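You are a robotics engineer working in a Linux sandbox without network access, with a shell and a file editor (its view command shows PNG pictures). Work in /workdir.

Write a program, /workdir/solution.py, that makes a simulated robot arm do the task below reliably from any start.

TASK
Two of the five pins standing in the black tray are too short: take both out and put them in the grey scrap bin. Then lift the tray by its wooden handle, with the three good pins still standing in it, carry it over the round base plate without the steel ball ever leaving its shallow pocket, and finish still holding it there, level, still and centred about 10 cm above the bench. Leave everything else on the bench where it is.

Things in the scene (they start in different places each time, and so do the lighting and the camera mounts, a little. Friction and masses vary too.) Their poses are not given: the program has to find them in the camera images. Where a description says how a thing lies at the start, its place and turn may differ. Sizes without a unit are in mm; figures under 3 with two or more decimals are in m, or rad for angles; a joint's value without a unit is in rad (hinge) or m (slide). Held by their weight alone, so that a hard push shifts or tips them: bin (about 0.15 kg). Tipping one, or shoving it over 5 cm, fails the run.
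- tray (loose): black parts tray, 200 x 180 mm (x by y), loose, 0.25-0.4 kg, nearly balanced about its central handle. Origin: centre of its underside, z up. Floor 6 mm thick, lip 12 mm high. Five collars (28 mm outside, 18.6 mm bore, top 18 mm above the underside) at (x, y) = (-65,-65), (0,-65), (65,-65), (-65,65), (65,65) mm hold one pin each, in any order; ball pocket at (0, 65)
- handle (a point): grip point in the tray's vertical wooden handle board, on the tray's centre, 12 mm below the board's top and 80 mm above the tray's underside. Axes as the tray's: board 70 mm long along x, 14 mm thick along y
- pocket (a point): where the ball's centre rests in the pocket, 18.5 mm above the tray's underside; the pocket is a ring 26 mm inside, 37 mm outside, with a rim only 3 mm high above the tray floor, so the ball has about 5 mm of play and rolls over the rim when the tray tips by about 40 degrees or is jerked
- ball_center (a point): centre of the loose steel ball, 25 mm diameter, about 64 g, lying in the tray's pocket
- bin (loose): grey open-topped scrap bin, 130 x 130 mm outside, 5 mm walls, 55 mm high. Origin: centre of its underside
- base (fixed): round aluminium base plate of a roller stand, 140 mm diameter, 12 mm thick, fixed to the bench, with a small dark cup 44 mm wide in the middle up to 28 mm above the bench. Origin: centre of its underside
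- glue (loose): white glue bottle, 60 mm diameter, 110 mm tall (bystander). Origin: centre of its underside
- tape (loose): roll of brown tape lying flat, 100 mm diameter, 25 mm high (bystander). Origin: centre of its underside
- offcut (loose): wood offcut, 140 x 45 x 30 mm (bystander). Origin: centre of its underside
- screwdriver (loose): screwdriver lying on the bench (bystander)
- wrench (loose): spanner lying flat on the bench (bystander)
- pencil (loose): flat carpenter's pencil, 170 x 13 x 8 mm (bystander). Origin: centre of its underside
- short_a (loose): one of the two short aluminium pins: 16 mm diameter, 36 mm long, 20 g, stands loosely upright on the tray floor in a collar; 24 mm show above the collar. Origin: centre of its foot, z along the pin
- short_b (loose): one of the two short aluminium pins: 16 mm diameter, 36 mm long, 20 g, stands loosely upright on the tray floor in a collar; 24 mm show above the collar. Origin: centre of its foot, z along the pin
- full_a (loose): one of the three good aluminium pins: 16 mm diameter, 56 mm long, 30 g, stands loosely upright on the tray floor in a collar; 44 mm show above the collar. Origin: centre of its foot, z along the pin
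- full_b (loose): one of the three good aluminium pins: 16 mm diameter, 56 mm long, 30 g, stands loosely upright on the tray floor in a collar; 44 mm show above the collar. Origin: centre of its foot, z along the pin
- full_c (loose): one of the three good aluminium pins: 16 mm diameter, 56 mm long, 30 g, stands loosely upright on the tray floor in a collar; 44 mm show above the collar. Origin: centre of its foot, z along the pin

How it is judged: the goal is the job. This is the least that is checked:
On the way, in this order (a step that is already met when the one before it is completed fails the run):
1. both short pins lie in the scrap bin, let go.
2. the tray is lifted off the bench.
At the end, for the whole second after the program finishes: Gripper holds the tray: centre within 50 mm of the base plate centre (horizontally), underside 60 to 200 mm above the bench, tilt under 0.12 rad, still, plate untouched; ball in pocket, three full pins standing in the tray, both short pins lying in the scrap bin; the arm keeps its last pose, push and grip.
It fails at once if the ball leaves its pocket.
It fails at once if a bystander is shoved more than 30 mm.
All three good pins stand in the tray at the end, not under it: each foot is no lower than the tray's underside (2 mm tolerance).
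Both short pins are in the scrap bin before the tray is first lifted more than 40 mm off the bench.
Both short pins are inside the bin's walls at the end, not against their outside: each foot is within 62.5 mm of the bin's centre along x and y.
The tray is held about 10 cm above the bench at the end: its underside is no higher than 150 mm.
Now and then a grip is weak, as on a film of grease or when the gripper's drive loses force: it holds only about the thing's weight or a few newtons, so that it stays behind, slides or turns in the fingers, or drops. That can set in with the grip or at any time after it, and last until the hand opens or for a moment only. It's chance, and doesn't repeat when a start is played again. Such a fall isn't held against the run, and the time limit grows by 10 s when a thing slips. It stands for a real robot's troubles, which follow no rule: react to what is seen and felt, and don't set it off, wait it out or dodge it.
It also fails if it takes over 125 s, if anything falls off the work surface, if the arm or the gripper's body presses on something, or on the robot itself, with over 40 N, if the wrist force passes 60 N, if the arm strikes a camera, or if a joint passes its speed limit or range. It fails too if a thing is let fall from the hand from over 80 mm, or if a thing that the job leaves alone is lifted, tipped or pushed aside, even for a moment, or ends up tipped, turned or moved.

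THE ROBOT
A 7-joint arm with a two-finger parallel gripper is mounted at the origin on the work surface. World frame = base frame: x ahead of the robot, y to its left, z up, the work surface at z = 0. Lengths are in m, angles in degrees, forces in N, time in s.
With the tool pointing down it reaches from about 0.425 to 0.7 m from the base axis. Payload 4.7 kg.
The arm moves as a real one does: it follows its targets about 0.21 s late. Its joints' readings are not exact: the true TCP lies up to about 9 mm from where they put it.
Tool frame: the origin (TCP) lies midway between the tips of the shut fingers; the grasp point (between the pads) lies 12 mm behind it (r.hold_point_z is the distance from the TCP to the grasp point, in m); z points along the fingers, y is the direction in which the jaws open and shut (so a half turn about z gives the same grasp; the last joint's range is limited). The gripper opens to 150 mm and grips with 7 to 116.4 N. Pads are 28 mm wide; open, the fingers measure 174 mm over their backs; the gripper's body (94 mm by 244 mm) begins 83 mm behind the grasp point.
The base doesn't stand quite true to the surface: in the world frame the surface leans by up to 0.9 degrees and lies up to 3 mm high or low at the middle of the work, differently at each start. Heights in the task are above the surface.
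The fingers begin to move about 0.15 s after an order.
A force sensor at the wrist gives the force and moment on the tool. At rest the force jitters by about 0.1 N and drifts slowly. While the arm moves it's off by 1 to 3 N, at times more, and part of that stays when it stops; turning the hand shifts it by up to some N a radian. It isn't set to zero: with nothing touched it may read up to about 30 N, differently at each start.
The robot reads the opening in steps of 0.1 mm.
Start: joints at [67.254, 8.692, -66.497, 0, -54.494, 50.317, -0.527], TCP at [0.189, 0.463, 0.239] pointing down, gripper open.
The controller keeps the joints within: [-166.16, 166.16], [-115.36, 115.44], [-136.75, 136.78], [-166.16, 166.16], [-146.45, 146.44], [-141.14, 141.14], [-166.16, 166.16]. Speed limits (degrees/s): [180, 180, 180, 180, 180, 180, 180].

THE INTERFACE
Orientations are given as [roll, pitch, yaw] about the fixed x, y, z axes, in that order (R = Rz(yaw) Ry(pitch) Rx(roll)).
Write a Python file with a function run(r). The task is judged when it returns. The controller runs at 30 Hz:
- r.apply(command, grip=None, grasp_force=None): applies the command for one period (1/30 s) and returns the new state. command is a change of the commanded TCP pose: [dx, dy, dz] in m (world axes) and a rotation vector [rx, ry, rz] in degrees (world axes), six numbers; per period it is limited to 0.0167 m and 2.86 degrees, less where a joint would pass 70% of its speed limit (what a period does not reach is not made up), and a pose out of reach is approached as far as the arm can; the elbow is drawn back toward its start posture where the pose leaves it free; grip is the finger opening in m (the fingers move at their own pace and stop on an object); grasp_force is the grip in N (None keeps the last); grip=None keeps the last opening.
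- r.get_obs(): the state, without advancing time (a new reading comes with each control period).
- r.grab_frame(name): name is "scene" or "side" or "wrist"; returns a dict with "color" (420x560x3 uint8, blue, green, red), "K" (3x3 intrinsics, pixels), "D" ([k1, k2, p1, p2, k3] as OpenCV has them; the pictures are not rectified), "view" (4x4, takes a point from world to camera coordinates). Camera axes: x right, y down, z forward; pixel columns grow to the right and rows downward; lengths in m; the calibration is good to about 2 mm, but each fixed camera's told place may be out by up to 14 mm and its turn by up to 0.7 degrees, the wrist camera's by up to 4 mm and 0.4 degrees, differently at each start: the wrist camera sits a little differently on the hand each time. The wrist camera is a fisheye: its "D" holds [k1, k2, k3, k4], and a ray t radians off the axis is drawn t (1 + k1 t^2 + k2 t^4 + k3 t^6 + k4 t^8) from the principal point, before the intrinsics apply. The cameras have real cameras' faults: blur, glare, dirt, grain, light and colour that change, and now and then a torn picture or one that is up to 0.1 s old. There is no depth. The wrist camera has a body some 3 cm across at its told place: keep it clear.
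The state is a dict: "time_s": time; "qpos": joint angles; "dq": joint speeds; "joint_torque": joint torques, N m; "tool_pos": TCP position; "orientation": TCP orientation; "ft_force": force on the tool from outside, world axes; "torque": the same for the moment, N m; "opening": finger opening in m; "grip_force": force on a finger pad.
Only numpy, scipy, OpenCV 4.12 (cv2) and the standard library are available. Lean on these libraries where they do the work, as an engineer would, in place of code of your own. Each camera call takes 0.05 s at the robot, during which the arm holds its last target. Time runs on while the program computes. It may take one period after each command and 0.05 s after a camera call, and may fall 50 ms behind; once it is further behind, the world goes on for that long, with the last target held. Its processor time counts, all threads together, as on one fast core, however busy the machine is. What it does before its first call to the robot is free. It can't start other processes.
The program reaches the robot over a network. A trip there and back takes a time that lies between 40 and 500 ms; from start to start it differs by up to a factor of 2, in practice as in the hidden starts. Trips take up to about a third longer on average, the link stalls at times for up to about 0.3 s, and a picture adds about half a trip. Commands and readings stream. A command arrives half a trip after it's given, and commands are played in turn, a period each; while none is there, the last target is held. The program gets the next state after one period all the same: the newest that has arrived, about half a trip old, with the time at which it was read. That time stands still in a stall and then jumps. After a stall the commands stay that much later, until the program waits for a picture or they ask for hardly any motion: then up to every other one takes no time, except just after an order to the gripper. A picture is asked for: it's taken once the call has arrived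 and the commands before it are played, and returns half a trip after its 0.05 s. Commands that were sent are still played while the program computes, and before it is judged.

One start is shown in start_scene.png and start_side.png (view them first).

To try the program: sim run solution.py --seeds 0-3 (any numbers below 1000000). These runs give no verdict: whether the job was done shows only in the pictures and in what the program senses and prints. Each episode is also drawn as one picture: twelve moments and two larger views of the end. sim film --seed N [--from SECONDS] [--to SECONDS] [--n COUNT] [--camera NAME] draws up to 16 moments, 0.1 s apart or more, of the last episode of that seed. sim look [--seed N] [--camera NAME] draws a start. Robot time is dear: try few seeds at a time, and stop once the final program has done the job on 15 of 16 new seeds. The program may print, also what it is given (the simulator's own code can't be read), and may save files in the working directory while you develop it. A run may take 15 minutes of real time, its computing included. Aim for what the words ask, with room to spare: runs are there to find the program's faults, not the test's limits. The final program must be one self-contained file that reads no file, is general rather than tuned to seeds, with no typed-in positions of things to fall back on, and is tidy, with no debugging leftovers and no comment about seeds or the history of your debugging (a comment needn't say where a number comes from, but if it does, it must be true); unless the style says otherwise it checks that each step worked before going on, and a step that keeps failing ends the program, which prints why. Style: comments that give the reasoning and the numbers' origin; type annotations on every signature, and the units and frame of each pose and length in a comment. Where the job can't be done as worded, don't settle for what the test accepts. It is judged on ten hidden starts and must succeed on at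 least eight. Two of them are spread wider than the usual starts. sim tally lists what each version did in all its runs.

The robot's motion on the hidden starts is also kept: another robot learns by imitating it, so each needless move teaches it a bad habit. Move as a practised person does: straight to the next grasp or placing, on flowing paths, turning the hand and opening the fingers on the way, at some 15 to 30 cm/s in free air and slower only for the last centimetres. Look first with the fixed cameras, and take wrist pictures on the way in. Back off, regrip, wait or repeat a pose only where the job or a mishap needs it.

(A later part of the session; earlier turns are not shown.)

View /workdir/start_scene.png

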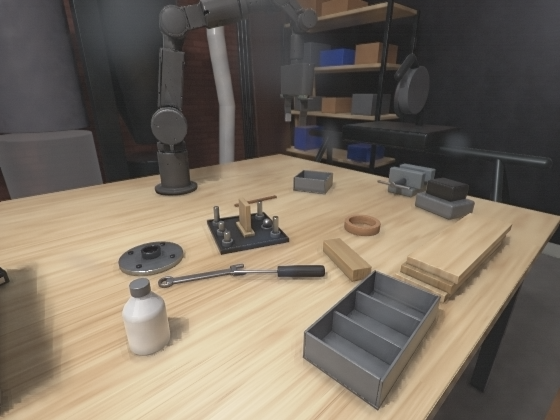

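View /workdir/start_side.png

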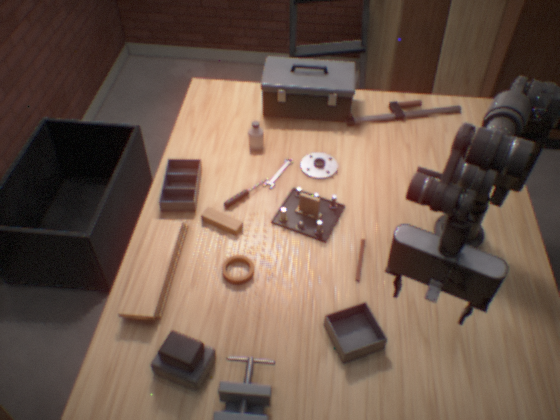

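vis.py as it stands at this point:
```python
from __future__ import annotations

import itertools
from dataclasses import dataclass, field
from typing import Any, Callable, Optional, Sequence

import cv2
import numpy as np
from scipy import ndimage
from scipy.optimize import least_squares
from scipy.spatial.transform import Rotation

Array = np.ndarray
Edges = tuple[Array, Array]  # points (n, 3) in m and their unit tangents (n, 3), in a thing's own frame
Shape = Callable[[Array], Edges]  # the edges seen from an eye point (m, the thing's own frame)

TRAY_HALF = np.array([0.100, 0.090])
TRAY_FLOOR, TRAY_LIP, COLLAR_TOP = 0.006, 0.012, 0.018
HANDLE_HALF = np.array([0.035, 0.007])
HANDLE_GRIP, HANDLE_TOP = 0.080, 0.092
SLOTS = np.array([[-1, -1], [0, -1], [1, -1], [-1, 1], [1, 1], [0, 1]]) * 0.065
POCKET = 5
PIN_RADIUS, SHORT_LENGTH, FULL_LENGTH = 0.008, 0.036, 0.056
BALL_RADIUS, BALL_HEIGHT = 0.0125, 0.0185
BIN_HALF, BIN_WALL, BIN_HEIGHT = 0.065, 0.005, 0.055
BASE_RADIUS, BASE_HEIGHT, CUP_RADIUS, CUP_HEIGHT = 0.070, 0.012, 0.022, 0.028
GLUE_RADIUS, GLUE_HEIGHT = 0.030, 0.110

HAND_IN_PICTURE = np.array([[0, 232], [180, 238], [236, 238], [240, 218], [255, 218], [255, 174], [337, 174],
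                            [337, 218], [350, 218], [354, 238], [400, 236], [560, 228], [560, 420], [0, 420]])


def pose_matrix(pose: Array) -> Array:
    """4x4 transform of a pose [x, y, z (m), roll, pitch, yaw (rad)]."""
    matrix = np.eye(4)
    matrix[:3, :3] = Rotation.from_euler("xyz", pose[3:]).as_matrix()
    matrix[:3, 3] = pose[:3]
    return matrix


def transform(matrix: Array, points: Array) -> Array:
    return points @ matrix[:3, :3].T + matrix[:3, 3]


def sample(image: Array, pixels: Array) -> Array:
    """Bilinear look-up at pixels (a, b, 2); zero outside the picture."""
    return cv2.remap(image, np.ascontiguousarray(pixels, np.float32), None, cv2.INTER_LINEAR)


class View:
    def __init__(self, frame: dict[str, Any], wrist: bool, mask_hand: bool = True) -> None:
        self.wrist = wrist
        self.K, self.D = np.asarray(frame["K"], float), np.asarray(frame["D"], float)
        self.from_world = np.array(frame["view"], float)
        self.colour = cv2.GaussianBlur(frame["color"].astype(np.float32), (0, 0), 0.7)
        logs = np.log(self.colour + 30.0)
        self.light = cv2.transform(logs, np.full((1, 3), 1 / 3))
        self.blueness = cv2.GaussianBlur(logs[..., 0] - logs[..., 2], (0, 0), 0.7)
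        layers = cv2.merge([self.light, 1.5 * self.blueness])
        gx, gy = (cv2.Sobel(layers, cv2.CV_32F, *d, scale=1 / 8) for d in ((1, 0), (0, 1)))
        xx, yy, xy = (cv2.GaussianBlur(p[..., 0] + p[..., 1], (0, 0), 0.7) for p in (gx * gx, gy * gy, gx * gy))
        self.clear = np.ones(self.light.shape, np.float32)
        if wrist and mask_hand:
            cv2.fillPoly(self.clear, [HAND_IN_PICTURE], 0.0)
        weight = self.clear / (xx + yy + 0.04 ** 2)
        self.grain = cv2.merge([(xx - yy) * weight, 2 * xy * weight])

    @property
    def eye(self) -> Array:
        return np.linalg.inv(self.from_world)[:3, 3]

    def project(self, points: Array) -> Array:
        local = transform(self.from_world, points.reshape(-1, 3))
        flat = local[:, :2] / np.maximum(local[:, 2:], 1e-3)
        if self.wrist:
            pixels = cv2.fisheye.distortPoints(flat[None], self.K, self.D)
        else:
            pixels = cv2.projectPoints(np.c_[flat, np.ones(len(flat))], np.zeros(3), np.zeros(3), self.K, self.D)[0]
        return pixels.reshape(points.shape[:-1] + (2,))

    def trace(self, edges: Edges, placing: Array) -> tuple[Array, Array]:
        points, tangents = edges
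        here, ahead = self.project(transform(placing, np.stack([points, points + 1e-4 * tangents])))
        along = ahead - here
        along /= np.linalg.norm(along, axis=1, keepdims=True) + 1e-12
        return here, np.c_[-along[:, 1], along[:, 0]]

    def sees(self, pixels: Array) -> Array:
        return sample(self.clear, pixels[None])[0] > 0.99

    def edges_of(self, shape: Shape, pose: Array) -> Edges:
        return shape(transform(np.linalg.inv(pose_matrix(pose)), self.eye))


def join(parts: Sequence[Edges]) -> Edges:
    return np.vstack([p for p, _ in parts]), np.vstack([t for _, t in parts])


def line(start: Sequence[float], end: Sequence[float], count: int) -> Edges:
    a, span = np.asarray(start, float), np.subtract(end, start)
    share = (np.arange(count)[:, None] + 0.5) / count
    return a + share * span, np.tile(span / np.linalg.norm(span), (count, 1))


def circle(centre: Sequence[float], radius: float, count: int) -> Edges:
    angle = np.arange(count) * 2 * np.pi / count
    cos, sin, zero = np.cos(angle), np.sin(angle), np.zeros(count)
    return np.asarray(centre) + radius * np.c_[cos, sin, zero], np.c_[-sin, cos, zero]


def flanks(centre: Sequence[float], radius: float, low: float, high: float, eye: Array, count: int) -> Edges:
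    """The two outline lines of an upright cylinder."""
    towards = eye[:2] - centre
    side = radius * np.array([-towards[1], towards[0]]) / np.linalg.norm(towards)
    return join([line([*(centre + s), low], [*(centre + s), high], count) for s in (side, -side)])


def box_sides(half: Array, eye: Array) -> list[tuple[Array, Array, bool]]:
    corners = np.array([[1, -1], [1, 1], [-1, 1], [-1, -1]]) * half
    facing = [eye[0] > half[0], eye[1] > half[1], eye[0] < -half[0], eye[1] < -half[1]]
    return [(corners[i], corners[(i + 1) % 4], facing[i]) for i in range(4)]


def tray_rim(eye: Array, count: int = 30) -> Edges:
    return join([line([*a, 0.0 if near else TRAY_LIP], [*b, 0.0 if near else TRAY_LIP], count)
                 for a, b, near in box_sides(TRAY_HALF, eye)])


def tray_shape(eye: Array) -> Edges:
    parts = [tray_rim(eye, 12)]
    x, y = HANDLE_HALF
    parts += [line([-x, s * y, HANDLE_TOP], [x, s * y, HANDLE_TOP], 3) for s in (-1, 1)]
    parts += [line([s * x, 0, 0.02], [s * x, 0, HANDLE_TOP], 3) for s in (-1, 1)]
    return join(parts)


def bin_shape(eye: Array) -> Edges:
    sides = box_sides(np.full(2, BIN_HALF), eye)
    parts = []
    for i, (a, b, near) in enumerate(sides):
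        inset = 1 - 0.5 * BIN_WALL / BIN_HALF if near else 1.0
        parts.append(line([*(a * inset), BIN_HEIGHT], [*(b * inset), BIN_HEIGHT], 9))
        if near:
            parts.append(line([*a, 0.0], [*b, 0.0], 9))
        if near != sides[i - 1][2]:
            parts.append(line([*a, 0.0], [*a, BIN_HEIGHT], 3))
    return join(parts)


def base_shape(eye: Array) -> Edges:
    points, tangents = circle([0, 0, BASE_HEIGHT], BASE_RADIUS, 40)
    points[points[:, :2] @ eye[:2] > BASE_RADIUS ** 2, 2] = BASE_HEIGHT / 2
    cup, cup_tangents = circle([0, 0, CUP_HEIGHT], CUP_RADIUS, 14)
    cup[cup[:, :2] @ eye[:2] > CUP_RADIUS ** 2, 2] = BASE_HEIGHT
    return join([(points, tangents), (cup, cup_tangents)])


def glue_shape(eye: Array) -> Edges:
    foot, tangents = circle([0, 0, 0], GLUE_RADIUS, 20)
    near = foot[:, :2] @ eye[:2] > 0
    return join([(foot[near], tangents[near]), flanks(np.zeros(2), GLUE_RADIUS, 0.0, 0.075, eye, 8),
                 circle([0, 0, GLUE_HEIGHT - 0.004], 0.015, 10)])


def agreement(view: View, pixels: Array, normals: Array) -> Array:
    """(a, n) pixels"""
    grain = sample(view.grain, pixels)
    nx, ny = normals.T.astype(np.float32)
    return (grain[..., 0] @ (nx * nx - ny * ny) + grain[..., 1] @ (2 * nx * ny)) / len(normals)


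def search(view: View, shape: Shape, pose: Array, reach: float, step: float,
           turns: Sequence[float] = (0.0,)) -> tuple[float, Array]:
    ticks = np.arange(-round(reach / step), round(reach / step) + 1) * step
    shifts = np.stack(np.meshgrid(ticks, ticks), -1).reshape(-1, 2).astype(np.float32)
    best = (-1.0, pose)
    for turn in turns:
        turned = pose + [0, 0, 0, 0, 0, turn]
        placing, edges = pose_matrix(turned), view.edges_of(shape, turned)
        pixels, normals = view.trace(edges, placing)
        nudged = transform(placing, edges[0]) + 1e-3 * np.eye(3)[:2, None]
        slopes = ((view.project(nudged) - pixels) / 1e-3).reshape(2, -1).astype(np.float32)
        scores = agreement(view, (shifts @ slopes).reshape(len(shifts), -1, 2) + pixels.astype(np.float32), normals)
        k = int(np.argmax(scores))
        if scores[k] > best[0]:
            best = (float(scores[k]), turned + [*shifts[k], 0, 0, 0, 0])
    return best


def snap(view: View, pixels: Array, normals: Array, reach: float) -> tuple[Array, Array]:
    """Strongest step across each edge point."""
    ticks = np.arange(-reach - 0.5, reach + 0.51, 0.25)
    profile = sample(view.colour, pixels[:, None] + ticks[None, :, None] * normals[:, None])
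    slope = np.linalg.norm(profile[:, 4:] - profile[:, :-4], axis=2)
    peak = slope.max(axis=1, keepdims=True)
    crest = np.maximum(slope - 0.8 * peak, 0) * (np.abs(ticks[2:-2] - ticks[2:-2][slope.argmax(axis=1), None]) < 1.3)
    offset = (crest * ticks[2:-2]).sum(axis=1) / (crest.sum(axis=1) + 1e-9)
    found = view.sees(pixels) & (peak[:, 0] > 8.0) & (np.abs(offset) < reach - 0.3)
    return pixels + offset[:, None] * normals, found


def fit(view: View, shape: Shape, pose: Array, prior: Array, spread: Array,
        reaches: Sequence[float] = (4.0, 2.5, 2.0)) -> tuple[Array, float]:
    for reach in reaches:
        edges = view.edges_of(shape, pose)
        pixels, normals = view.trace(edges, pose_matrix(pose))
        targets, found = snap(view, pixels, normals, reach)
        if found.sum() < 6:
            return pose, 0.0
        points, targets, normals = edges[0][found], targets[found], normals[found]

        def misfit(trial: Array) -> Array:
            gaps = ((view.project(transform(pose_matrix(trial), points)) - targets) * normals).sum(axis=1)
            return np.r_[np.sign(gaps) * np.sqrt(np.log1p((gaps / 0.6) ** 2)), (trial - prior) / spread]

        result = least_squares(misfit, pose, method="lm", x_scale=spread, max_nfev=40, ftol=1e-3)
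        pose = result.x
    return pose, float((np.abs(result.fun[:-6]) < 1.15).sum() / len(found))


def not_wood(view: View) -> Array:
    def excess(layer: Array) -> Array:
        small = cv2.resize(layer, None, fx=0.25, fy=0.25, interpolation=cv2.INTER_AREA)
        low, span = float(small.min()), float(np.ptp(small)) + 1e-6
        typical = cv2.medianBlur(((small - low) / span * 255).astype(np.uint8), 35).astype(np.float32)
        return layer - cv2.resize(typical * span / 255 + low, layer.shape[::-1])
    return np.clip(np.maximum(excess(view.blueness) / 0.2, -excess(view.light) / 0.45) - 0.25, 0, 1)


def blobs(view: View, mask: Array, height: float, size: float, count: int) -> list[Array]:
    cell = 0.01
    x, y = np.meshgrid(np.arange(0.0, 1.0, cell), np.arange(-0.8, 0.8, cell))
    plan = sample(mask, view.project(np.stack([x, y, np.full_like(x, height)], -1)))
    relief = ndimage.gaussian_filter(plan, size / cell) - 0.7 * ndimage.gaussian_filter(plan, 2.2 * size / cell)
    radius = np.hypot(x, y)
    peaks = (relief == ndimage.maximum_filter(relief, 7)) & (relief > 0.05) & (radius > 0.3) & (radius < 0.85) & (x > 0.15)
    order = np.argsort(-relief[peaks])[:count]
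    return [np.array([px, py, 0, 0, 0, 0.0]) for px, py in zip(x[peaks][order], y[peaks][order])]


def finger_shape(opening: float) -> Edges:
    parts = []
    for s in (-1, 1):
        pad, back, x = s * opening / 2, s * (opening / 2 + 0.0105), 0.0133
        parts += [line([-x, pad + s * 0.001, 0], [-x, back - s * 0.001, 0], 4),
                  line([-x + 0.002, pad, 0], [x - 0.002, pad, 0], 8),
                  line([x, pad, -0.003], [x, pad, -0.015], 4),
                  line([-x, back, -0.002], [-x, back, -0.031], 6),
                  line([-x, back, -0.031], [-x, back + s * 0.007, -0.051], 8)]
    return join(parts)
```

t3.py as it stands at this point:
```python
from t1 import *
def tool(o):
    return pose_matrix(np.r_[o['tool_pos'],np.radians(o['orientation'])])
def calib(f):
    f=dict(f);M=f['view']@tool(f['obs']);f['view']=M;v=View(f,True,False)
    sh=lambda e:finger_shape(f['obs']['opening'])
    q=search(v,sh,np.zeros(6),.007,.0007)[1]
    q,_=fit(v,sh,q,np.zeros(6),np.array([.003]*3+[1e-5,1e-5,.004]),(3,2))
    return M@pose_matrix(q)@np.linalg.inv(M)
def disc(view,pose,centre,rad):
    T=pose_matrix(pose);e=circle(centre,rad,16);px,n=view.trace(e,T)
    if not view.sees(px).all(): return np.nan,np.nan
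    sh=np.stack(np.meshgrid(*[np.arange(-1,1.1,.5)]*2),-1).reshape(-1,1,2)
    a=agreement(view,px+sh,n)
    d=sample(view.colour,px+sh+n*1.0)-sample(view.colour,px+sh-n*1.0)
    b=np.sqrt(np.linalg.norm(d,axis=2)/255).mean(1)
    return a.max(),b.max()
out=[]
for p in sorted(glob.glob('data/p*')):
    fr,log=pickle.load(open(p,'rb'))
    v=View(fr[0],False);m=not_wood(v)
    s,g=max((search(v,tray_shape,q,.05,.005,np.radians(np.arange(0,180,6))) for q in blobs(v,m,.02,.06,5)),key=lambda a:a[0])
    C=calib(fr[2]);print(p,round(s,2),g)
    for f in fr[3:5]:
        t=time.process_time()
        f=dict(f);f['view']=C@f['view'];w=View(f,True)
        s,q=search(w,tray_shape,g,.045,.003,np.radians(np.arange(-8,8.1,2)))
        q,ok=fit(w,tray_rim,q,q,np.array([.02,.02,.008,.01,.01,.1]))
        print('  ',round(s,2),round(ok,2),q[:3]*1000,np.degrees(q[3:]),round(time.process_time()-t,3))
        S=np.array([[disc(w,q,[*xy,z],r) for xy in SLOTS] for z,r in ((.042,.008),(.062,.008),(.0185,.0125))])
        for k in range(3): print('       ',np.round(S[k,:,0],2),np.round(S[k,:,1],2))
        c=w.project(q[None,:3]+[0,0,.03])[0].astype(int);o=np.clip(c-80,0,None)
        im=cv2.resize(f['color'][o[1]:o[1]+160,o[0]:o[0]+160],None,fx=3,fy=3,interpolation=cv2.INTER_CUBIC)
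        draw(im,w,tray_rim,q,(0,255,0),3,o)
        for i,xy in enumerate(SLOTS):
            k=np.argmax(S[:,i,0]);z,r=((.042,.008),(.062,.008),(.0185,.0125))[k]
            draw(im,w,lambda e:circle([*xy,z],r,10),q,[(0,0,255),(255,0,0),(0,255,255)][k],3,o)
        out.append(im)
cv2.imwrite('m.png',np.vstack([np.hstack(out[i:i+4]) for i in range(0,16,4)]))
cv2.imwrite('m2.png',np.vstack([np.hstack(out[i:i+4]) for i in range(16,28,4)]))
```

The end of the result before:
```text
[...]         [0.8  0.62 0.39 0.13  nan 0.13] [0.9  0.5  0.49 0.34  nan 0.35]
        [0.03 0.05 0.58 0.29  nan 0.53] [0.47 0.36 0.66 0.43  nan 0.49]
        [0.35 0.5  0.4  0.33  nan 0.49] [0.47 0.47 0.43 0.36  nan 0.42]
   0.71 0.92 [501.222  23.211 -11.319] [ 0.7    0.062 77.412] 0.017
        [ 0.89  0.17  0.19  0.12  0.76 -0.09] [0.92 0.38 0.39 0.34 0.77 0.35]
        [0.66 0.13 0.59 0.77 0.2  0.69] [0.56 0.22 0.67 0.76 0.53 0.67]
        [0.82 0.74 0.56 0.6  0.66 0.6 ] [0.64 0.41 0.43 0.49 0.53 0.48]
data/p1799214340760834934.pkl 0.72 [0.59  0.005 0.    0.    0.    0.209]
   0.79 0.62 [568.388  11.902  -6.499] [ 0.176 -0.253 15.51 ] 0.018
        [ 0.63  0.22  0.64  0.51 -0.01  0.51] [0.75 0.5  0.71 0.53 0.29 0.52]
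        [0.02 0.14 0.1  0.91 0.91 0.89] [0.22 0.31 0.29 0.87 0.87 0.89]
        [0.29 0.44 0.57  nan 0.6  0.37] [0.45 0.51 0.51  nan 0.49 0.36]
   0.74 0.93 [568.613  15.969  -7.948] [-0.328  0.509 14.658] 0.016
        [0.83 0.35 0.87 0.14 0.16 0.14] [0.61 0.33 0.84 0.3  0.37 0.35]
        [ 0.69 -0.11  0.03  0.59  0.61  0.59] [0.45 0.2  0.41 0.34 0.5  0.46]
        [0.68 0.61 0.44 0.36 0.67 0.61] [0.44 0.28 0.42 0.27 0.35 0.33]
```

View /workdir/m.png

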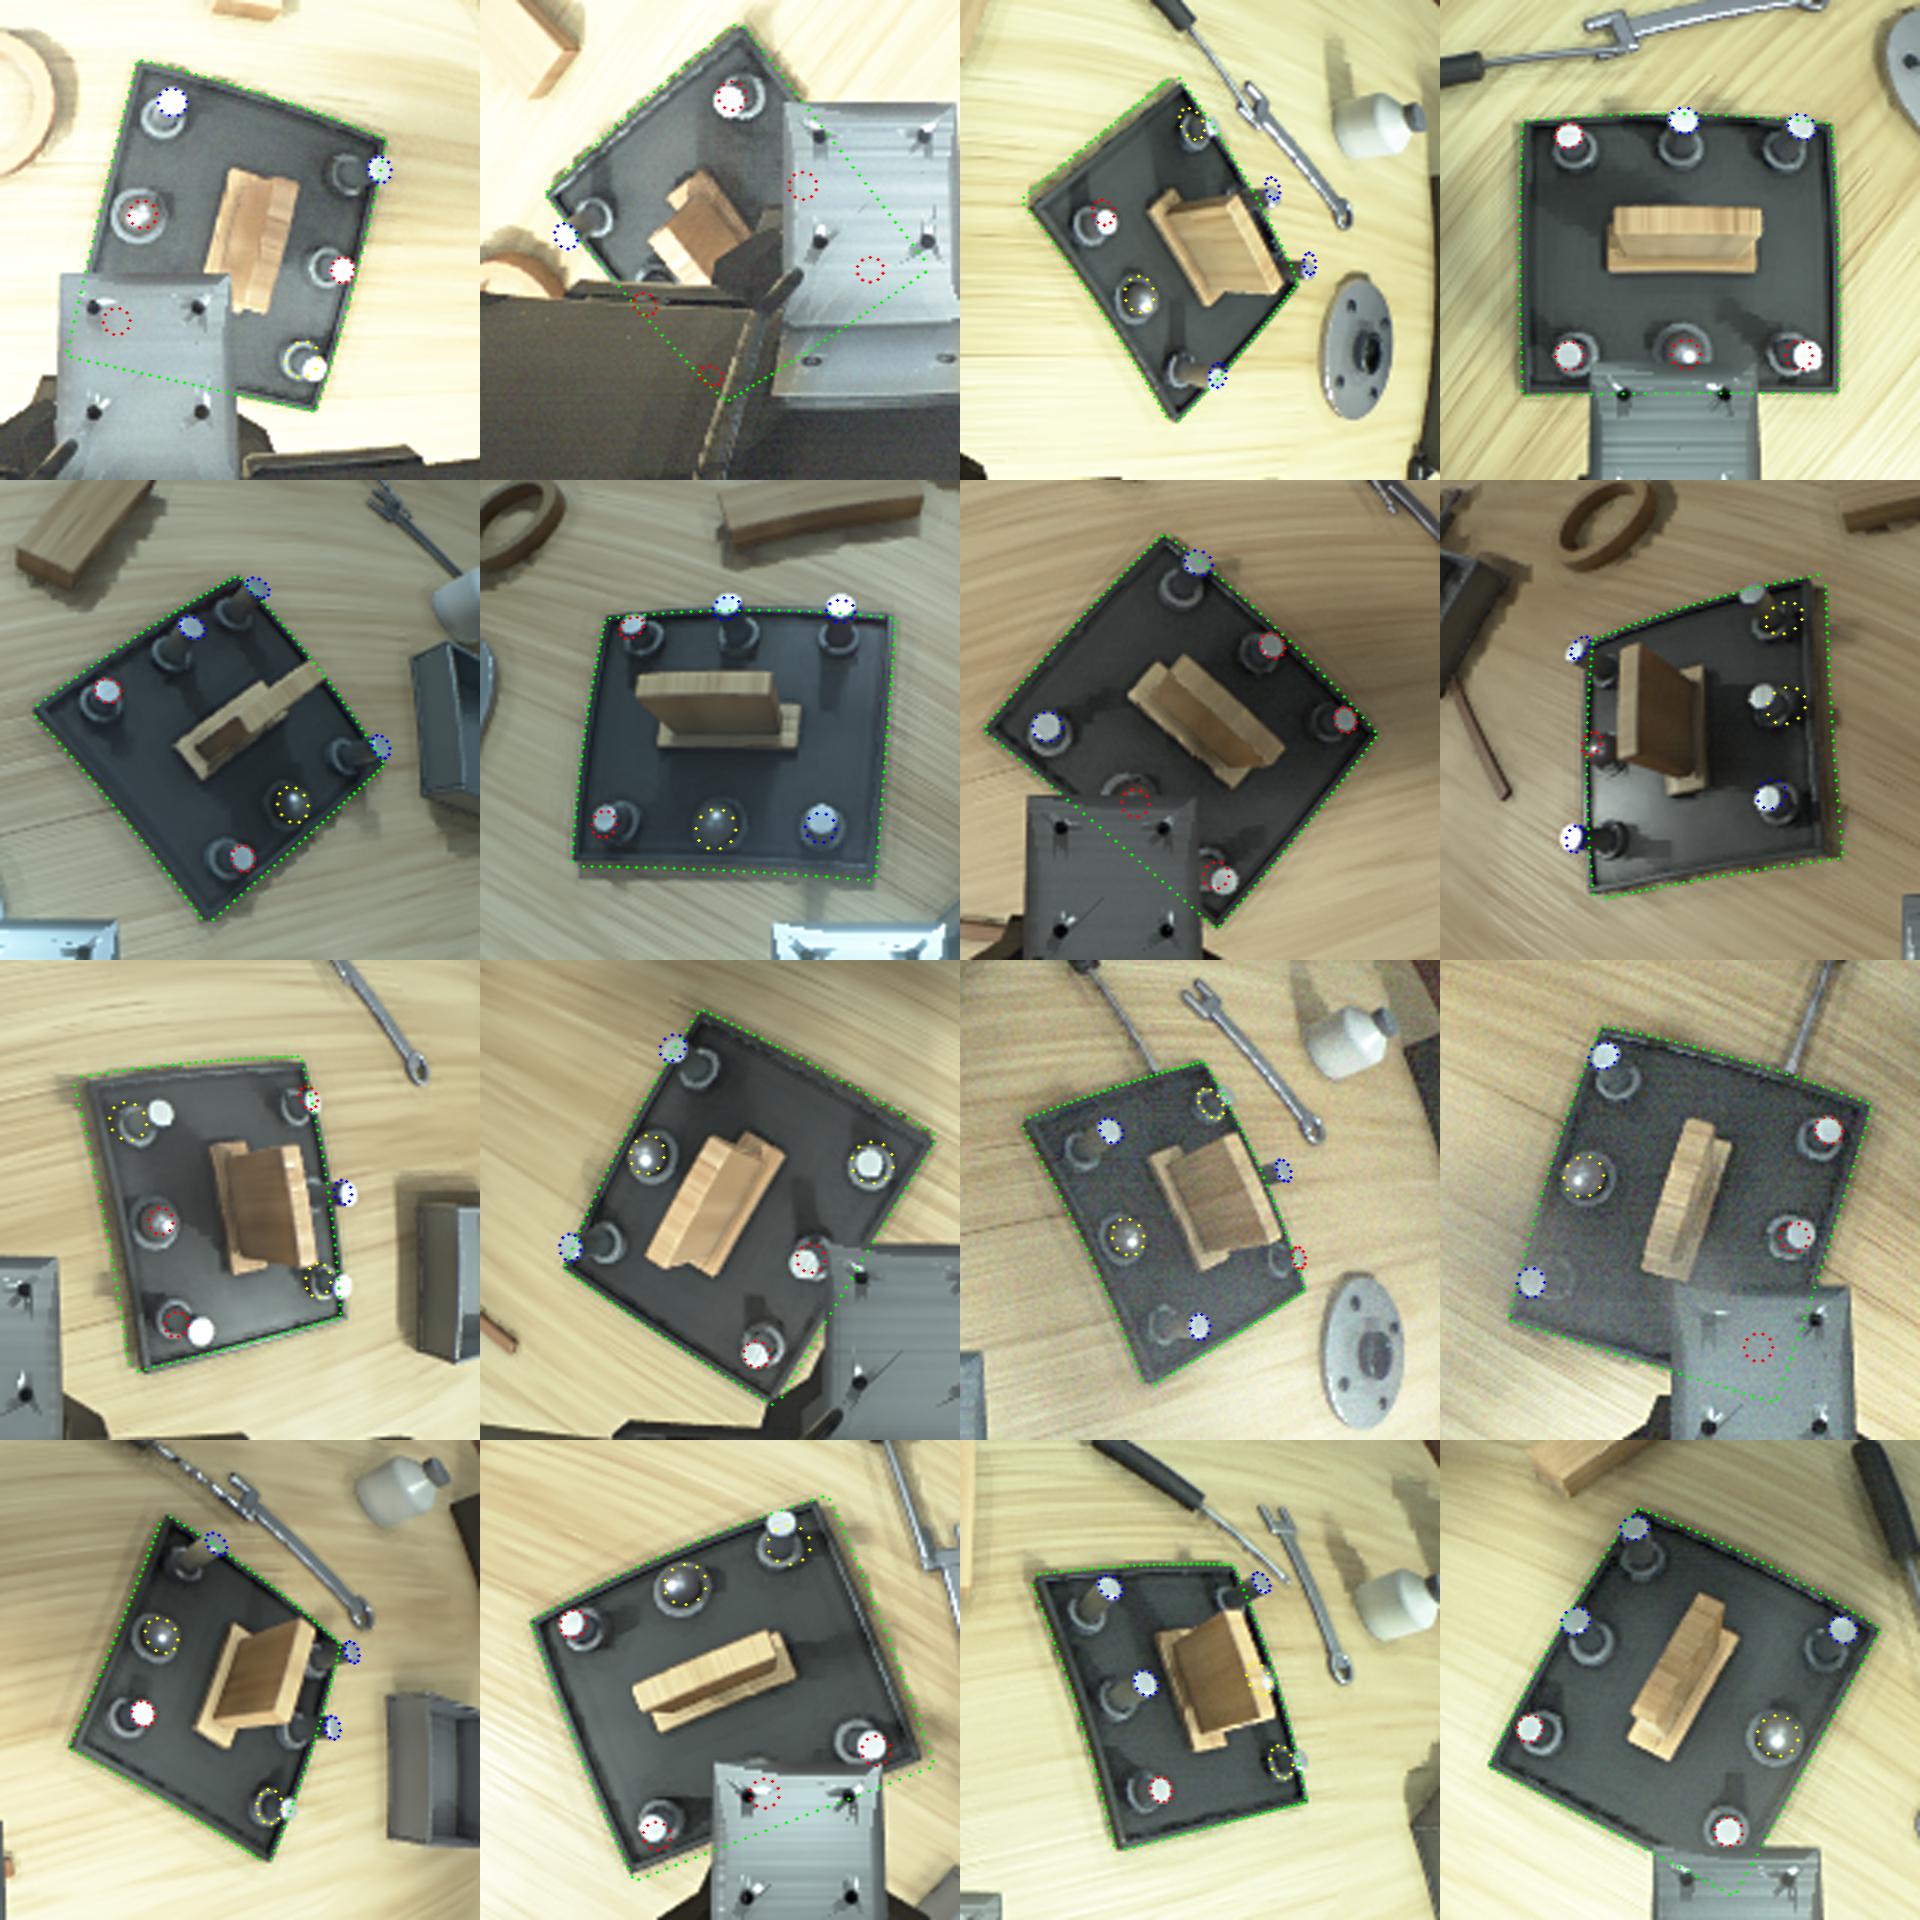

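```bash
cd /workdir; python - <<'E'
s=open('vis.py').read()
s=s.replace('''        self.colour = cv2.GaussianBlur(frame["color"].astype(np.float32), (0, 0), 0.7)
        logs = np.log(self.colour + 30.0)
''','''        logs = np.log(cv2.GaussianBlur(frame["color"].astype(np.float32), (0, 0), 0.7) + 20.0)
''').replace('''        layers = cv2.merge(''','''        self.layers = cv2.merge(''').replace("Sobel(layers","Sobel(self.layers").replace("sample(view.colour","sample(view.layers").replace("peak[:, 0] > 8.0","peak[:, 0] > 0.04")
a=s.index("def fit(");b=s.index("def not_wood")
s=s[:a]+'''def fit(view: View, shape: Shape, pose: Array, prior: Array, spread: Array,
        reaches: Sequence[float] = (3.0, 2.0, 1.7)) -> tuple[Array, float]:
    state, prior, spread = np.r_[pose, BLEED], np.r_[prior, BLEED], np.r_[spread, 0.3]
    for reach in reaches:
        edges = view.edges_of(shape, state[:6])
        pixels, normals = view.trace(edges, pose_matrix(state[:6]))
        contrast = (sample(view.light, np.stack([pixels + 2 * normals, pixels - 2 * normals])).T @ [1.0, -1.0])
        targets, found = snap(view, pixels - state[6] * contrast[:, None] * normals, normals, reach)
        if found.sum() < 6:
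            return pose, 0.0
        points, targets, normals, contrast = edges[0][found], targets[found], normals[found], contrast[found]

        def misfit(trial: Array) -> Array:
            gaps = ((view.project(transform(pose_matrix(trial[:6]), points)) - targets) * normals).sum(axis=1)
            gaps -= trial[6] * contrast
            return np.r_[np.sign(gaps) * np.sqrt(np.log1p((gaps / 0.6) ** 2)), (trial - prior) / spread]

        result = least_squares(misfit, state, method="lm", x_scale=spread, max_nfev=50, ftol=1e-3)
        state = result.x
    global LASTB;LASTB=state[6]
    return state[:6], float((np.abs(result.fun[:-7]) < 1.15).sum() / len(found))


'''+s[b:]
s=s.replace("def pose_matrix","BLEED = 0.6\n\n\ndef pose_matrix",1)
s+='''

def handle_edges(eye: Array) -> Edges:
    sides = box_sides(HANDLE_HALF, eye)
    parts = []
    for i, (a, b, near) in enumerate(sides):
        if not near:
            parts.append(line([*a, HANDLE_TOP], [*b, HANDLE_TOP], 8 if i % 2 else 2))
        if near != sides[i - 1][2]:
            parts.append(line([*a, 0.04], [*a, HANDLE_TOP], 3))
    return join(parts)


def loaded_tray(lengths: dict[int, float]) -> Shape:
    tops = [circle([*SLOTS[slot], TRAY_FLOOR + length], PIN_RADIUS, 12) for slot, length in lengths.items()]
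    return lambda eye: join([tray_rim(eye, 14), handle_edges(eye), *tops])


def shifted_pixels(view: View, points: Array, shifts: Array) -> Array:
    pixels = view.project(points)
    slopes = (view.project(points + 1e-3 * np.eye(3)[:, None]) - pixels) / 1e-3
    moved = shifts.astype(np.float32) @ slopes.reshape(3, -1).astype(np.float32)
    return moved.reshape(len(shifts), -1, 2) + pixels.astype(np.float32)


def top_scores(view: View, pose: Array, shifts: Array) -> Array:
    """(shift, slot, short/full)"""
    placing = pose_matrix(pose)
    scores = np.zeros((len(shifts), len(SLOTS), 2))
    for (slot, xy), (kind, length) in itertools.product(enumerate(SLOTS), enumerate((SHORT_LENGTH, FULL_LENGTH))):
        rings = [circle([*xy, TRAY_FLOOR + length], share * PIN_RADIUS, count)[0]
                 for share, count in ((0.68, 12), (1.36, 12), (0.0, 1))]
        pixels = shifted_pixels(view, transform(placing, np.vstack(rings)), shifts)
        if not view.sees(pixels[len(shifts) // 2]).all():
            scores[:, slot, kind] = np.nan
            continue
        values = sample(view.layers, pixels)
        inner, outer, middle = values[:, :12], values[:, 12:24], values[:, 24:]
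        step, uneven = (np.hypot(d[..., 0], d[..., 1]) for d in (inner - outer, inner - middle))
        scores[:, slot, kind] = ((step - uneven) / (step + uneven + 0.12)).mean(axis=1)
    return scores
'''
open('vis.py','w').write(s)
s=open('t3.py').read()
a=s.index("        q,ok=fit(w,tray_rim");b=s.index("        c=w.project")
s=s[:a]+'''        SP=np.array([.02,.02,.008,.01,.01,.1]);pr=q.copy()
        q,ok=fit(w,tray_shape,q,pr,np.array([.02,.02,.004,.004,.004,.1]),(4,2.5))
        ray=q[:3]+[0,0,.05]-w.eye;ray/=-ray[2]
        tk=np.arange(-5,6)*.001
        sh=np.array([[a,b,0]+c*ray for c in np.arange(-2,3)*.005 for a in tk for b in tk])
        S=np.nan_to_num(top_scores(w,q,sh),nan=.25)
        S=ndimage.maximum_filter(S.reshape(5,11,11,6,2),(1,2,2,1,1)).reshape(-1,6,2) if 0 else S
        res=[]
        for ball in (1,5):
            sl=[i for i in range(6) if i!=ball]
            for pair in itertools.combinations(sl,2):
                tot=sum(S[:,i,0 if i in pair else 1] for i in sl);k=tot.argmax();res.append((tot[k],ball,pair,k))
        res.sort(reverse=True);_,ball,pair,k=res[0]
        L={i:SHORT_LENGTH if i in pair else FULL_LENGTH for i in range(6) if i!=ball}
        q[:3]+=sh[k]
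        q,ok=fit(w,loaded_tray(L),q,pr,SP)
        import vis
        print('  ',round(s,2),round(ok,2),q[:3]*1000,np.degrees(q[3:]),'b%.2f'%vis.LASTB,round(time.process_time()-t,3),ball,pair,'%.2f m %.2f'%(res[0][0],res[0][0]-res[1][0]),np.round(S[k,:,0],2),np.round(S[k,:,1],2))
'''+s[b:]
a=s.index("        draw(im,w,tray_rim");b=s.index("        out.append")
s=s[:a]+"        draw(im,w,loaded_tray(L),q,(0,0,255),3,o)\n"+s[b:]
s=s.replace("    return M@","    import vis;print(q[:3]*1000,vis.LASTB)\n    return M@")
open('t3.py','w').write(s)
E
sed -i 's/opening \/ 2 + 0.0105), 0.0133/opening \/ 2 + 0.0115), 0.014/' vis.py
python t3.py
```

View /workdir/m.png

```text
[ 2.859 -1.34  -1.463] 0.9688065584053649
data/p000.pkl 0.8 [0.53  0.1   0.    0.    0.    2.932]
   0.54 0.71 [530.3    84.472  -6.112] [  0.028  -0.634 166.333] b0.37 0.03 1 (4, 5) 2.63 m 0.32 [ 0.18  0.25  0.25 -0.14  0.25  0.72] [ 0.77  0.25  0.25  0.65 -0.31 -0.26]
   0.27 0.2 [530.758  80.848   1.107] [  0.218  -0.118 167.364] b0.77 0.029 5 (3, 4) 1.25 m 0.00 [0.25 0.25 0.25 0.25 0.25 0.25] [0.25 0.25 0.25 0.25 0.25 0.25]
[-0.76  -0.564  2.807] 1.0095010970794176
data/p001.pkl 0.72 [ 0.575 -0.09   0.     0.     0.     0.733]
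   0.83 0.96 [ 569.42  -104.39    -6.203] [ 0.687  1.029 40.33 ] b0.38 0.029 5 (2, 4) 2.25 m 0.30 [ 0.16  0.24  0.42  0.15  0.74 -0.26] [ 0.32  0.34  0.12  0.43 -0.15  0.03]
   0.68 0.72 [ 570.044 -101.117   -6.668] [ 0.726  0.747 40.32 ] b0.21 0.03 5 (2, 4) 2.75 m 0.00 [-0.16 -0.29  0.75  0.25  0.25  0.25] [ 0.73  0.77 -0.23  0.25  0.25  0.25]
[ 0.743  0.71  -1.041] 0.9983425170366779
data/p1799214312403706135.pkl 0.75 [0.6  0.   0.   0.   0.   1.99]
   0.77 0.95 [583.809 -11.429  -8.539] [  0.727  -0.675 115.458] b0.23 0.029 5 (2, 4) 3.14 m 0.65 [ 0.18  0.06  0.72  0.19  0.75 -0.14] [ 0.44  0.71 -0.36  0.52 -0.37  0.05]
   0.8 0.92 [584.398  -6.887  -9.364] [  0.646  -0.671 115.437] b0.09 0.029 5 (2, 4) 3.44 m 0.90 [-0.42 -0.06  0.61  0.43  0.78  0.14] [ 0.68  0.63 -0.17  0.74 -0.21 -0.27]
[-2.382 -1.605  1.479] 0.9854706169326191
data/p1799214313048508266.pkl 0.8 [0.54  0.09  0.    0.    0.    0.628]
   0.72 0.81 [529.552  79.037  -9.559] [ 0.476  0.414 34.801] b0.23 0.027 5 (0, 1) 3.08 m 0.49 [ 0.63  0.74 -0.19  0.25  0.71  0.25] [-0.26 -0.2   0.67  0.25  0.79  0.25]
   0.81 0.89 [529.367  84.761  -9.448] [ 0.991  0.726 35.072] b0.15 0.031 5 (0, 1) 3.08 m 0.68 [ 0.78  0.75  0.07  0.37  0.38 -0.07] [-0.36 -0.37  0.52  0.6   0.42  0.11]
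[ 1.522  0.765 -0.331] 1.0383069138781924
data/p1799214313288062592.pkl 0.76 [ 0.48 -0.05  0.    0.    0.    0.  ]
   0.83 0.91 [482.149 -34.51   -6.932] [-0.443  0.182 -1.854] b0.37 0.03 5 (0, 2) 3.14 m 0.70 [ 0.57  0.3   0.48 -0.28 -0.27 -0.02] [ 0.1   0.57  0.01  0.74  0.77 -0.18]
   0.64 0.69 [482.252 -29.051  -7.015] [-0.128  0.708 -1.897] b0.17 0.029 5 (1, 2) 2.28 m 0.00 [ 0.25  0.25  0.67  0.11 -0.26 -0.09] [ 0.25  0.25  0.4   0.53  0.58 -0.28]
[ 0.57  -1.66  -3.476] 1.0305914946088235
data/p1799214314495292610.pkl 0.75 [ 0.555 -0.08   0.     0.     0.     0.209]
   0.8 0.94 [541.872 -90.526  -6.807] [ 0.343  1.276 12.183] b0.21 0.029 5 (0, 2) 2.37 m 0.06 [ 0.32  0.5   0.31  0.12  0.18 -0.21] [ 0.07  0.39  0.11  0.65  0.71 -0.05]
   0.54 0.71 [542.563 -85.859  -7.037] [ 0.502  0.871 12.038] b0.16 0.028 1 (2, 5) 2.61 m 0.05 [ 0.25  0.25  0.76 -0.35 -0.29  0.3 ] [ 0.25  0.25 -0.03  0.58  0.73 -0.03]
[2.328 2.175 1.965] 1.2063457043263794
data/p1799214324545464001.pkl 0.77 [ 0.54  -0.06   0.     0.     0.     2.409]
   0.79 0.95 [529.335 -86.491  -8.871] [  0.923  -0.895 140.602] b0.32 0.031 1 (2, 4) 2.48 m 0.38 [ 0.29 -0.28  0.76  0.13  0.49  0.27] [ 0.43  0.06 -0.38  0.37  0.05  0.44]
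   0.61 0.67 [530.346 -80.385  -8.448] [  0.386  -0.266 140.341] b0.31 0.029 1 (2, 4) 2.72 m 0.21 [-0.19  0.15  0.76  0.25  0.73  0.25] [ 0.73  0.03 -0.01  0.25  0.25  0.25]
[ 3.518 -2.021  1.548] 0.9501152669521584
data/p1799214325270168018.pkl 0.74 [ 0.61 -0.07  0.    0.    0.    0.  ]
   0.87 0.98 [577.117 -77.481  -8.995] [-0.608  0.205  2.06 ] b0.33 0.028 1 (0, 3) 2.99 m 0.38 [ 0.4  -0.14  0.27  0.71  0.25  0.09] [-0.02  0.09  0.38 -0.18  0.72  0.77]
   0.58 0.78 [577.186 -72.963 -12.239] [-0.499  0.523  1.864] b0.21 0.028 1 (0, 3) 3.14 m 0.69 [ 0.25 -0.   -0.28  0.74 -0.19 -0.28] [ 0.25 -0.05  0.73  0.06  0.72  0.7 ]
[ 0.611 -2.171 -1.021] 0.8967796237963278
data/p1799214325612418097.pkl 0.75 [0.595 0.035 0.    0.    0.    2.199]
   0.75 0.92 [589.584  -7.784  -8.801] [  1.247   0.05  122.274] b0.21 0.029 5 (0, 1) 3.00 m 0.81 [ 0.56  0.67 -0.2  -0.03 -0.29 -0.22] [0.08 0.01 0.74 0.46 0.56 0.14]
   0.77 0.98 [589.999  -1.7    -9.712] [  1.024  -0.14  122.168] b0.20 0.029 5 (0, 1) 3.12 m 0.54 [ 0.57  0.6   0.34  0.54 -0.16  0.05] [ 0.16  0.08  0.51  0.77  0.67 -0.2 ]
[-0.755  0.437 -2.347] 1.0790881607962082
data/p1799214327572512471.pkl 0.68 [ 0.575 -0.06   0.     0.     0.     0.838]
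   0.84 0.88 [560.093 -63.127  -9.091] [-0.028  0.133 48.403] b0.28 0.029 1 (2, 3) 3.29 m 0.64 [ 0.36 -0.23  0.54  0.65 -0.33 -0.16] [ 0.57 -0.04  0.08 -0.09  0.76  0.77]
   0.61 0.86 [560.297 -57.241  -7.092] [ 0.242  0.622 48.15 ] b0.20 0.028 1 (2, 3) 3.91 m 0.75 [ 0.31  0.23  0.77  0.78 -0.16 -0.34] [ 0.8  -0.11 -0.21  0.18  0.77  0.78]
[ 0.819 -2.589 -1.978] 0.7747611916732414
data/p1799214335356435907.pkl 0.79 [0.6   0.015 0.    0.    0.    2.618]
   0.78 0.97 [604.006  13.533  -9.882] [  0.853  -0.848 151.631] b0.20 0.027 1 (3, 5) 3.30 m 0.90 [ 0.01 -0.22 -0.06  0.63  0.08  0.68] [ 0.54  0.14  0.79 -0.32  0.67 -0.36]
   0.86 0.96 [606.394  21.359 -13.27 ] [  0.073   0.137 151.28 ] b0.43 0.03 1 (3, 5) 3.45 m 0.79 [ 0.2  -0.16  0.27  0.74 -0.41  0.78] [ 0.47  0.11  0.65 -0.39  0.81 -0.16]
[ 2.055 -0.712 -0.752] 1.0219040746818422
data/p1799214336510618698.pkl 0.75 [ 0.5   -0.12   0.     0.     0.     2.827]
   0.72 0.97 [ 474.823 -124.022   -7.223] [  0.532  -0.488 160.082] b0.33 0.029 5 (0, 2) 2.63 m 0.56 [0.65 0.23 0.58 0.24 0.3  0.09] [0.07 0.7  0.04 0.34 0.36 0.03]
   0.45 0.53 [ 476.587 -118.693   -7.699] [  0.277  -0.696 160.181] b0.27 0.026 5 (0, 2) 2.80 m 0.29 [0.78 0.   0.73 0.25 0.25 0.25] [ 0.43  0.78 -0.33  0.25  0.25  0.25]
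[ 0.053  3.602 -2.507] 1.0937864872219636
data/p1799214338016630968.pkl 0.74 [0.505 0.03  0.    0.    0.    1.361]
   0.66 0.7 [500.877  19.864 -10.459] [ 1.159 -0.712 77.419] b0.29 0.028 1 (0, 4) 2.94 m 0.55 [ 0.66 -0.12 -0.35  0.02  0.25 -0.31] [-0.02  0.04  0.68  0.56  0.25  0.78]
   0.73 0.95 [502.007  23.287 -11.768] [ 1.198 -0.181 77.323] b0.20 0.027 1 (0, 4) 3.48 m 0.53 [ 0.77 -0.2   0.12 -0.27  0.63 -0.09] [ 0.02  0.18  0.62  0.74 -0.07  0.71]
[ 2.611  0.254 -1.965] 1.0661894934032299
data/p1799214340760834934.pkl 0.73 [0.59  0.005 0.    0.    0.    0.209]
   0.81 0.89 [569.187  10.629  -6.559] [-0.318  1.025 14.878] b0.15 0.03 1 (0, 2) 3.32 m 0.59 [ 0.55  0.02  0.53 -0.15 -0.36 -0.05] [0.01 0.16 0.09 0.74 0.73 0.75]
   0.75 0.95 [569.592  16.003  -7.765] [-0.049  0.964 14.736] b0.17 0.028 1 (0, 2) 2.98 m 0.46 [0.73 0.02 0.75 0.13 0.26 0.15] [ 0.28 -0.17 -0.02  0.48  0.48  0.54]
```

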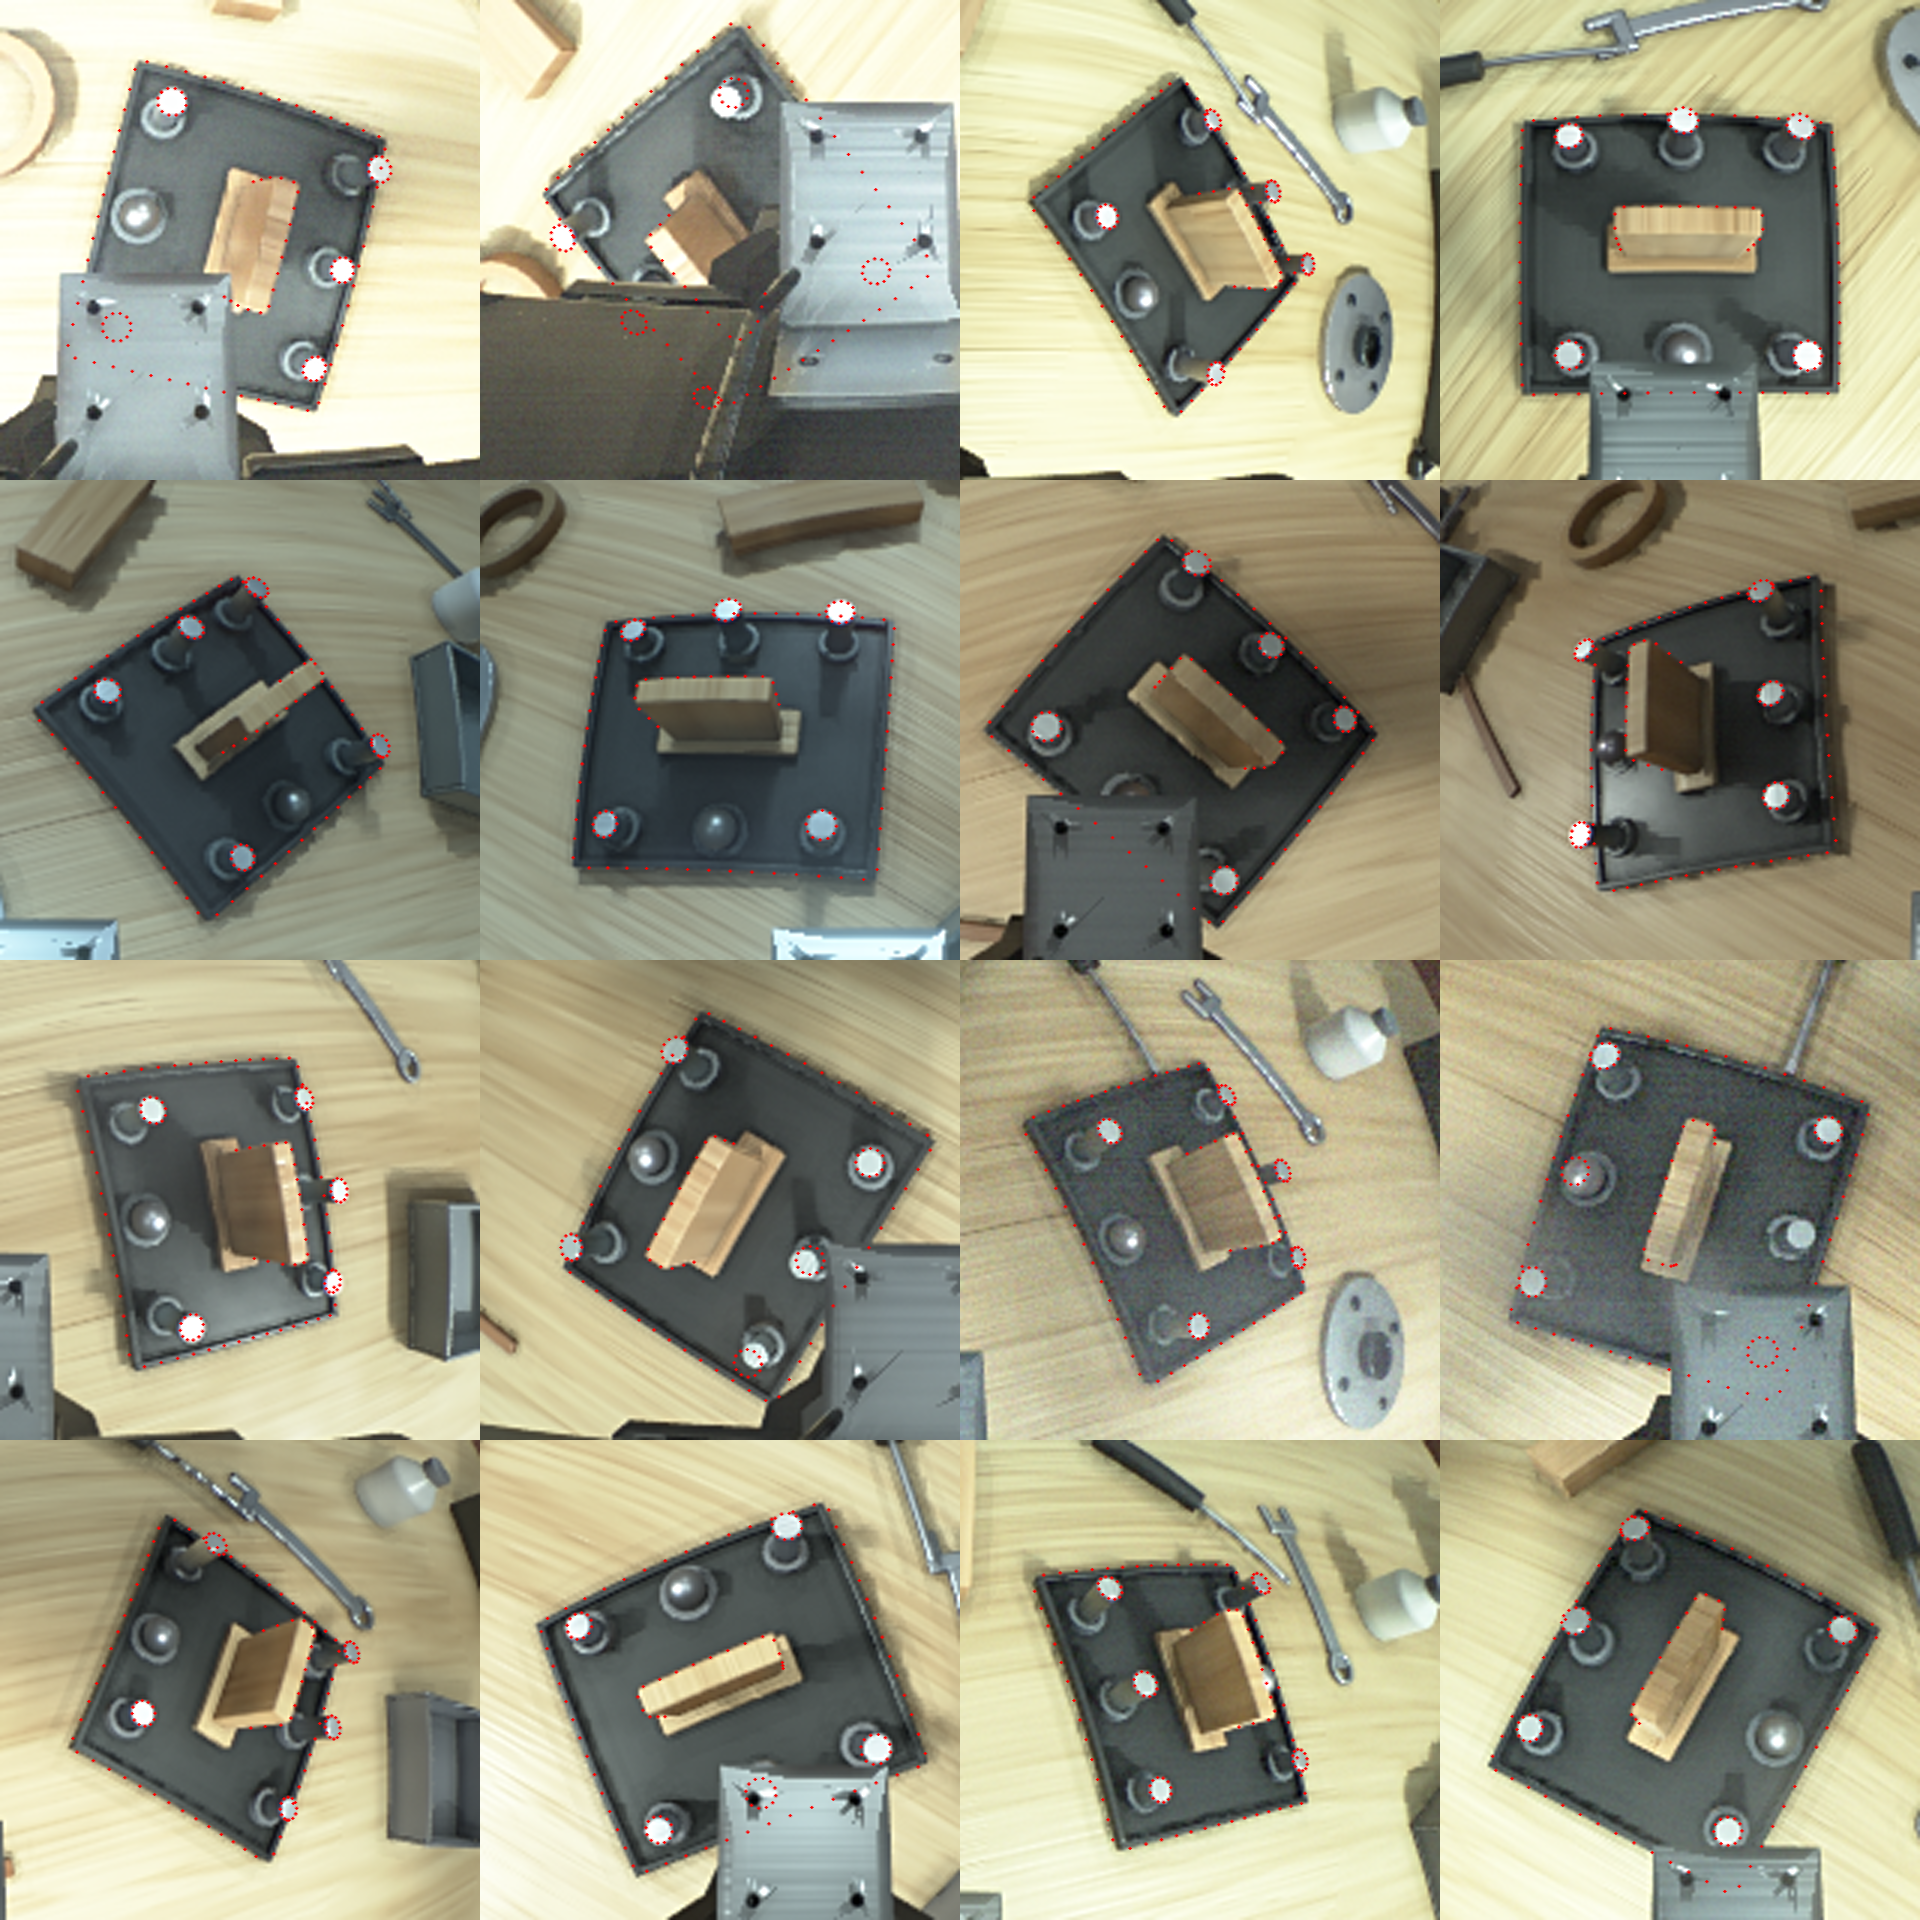

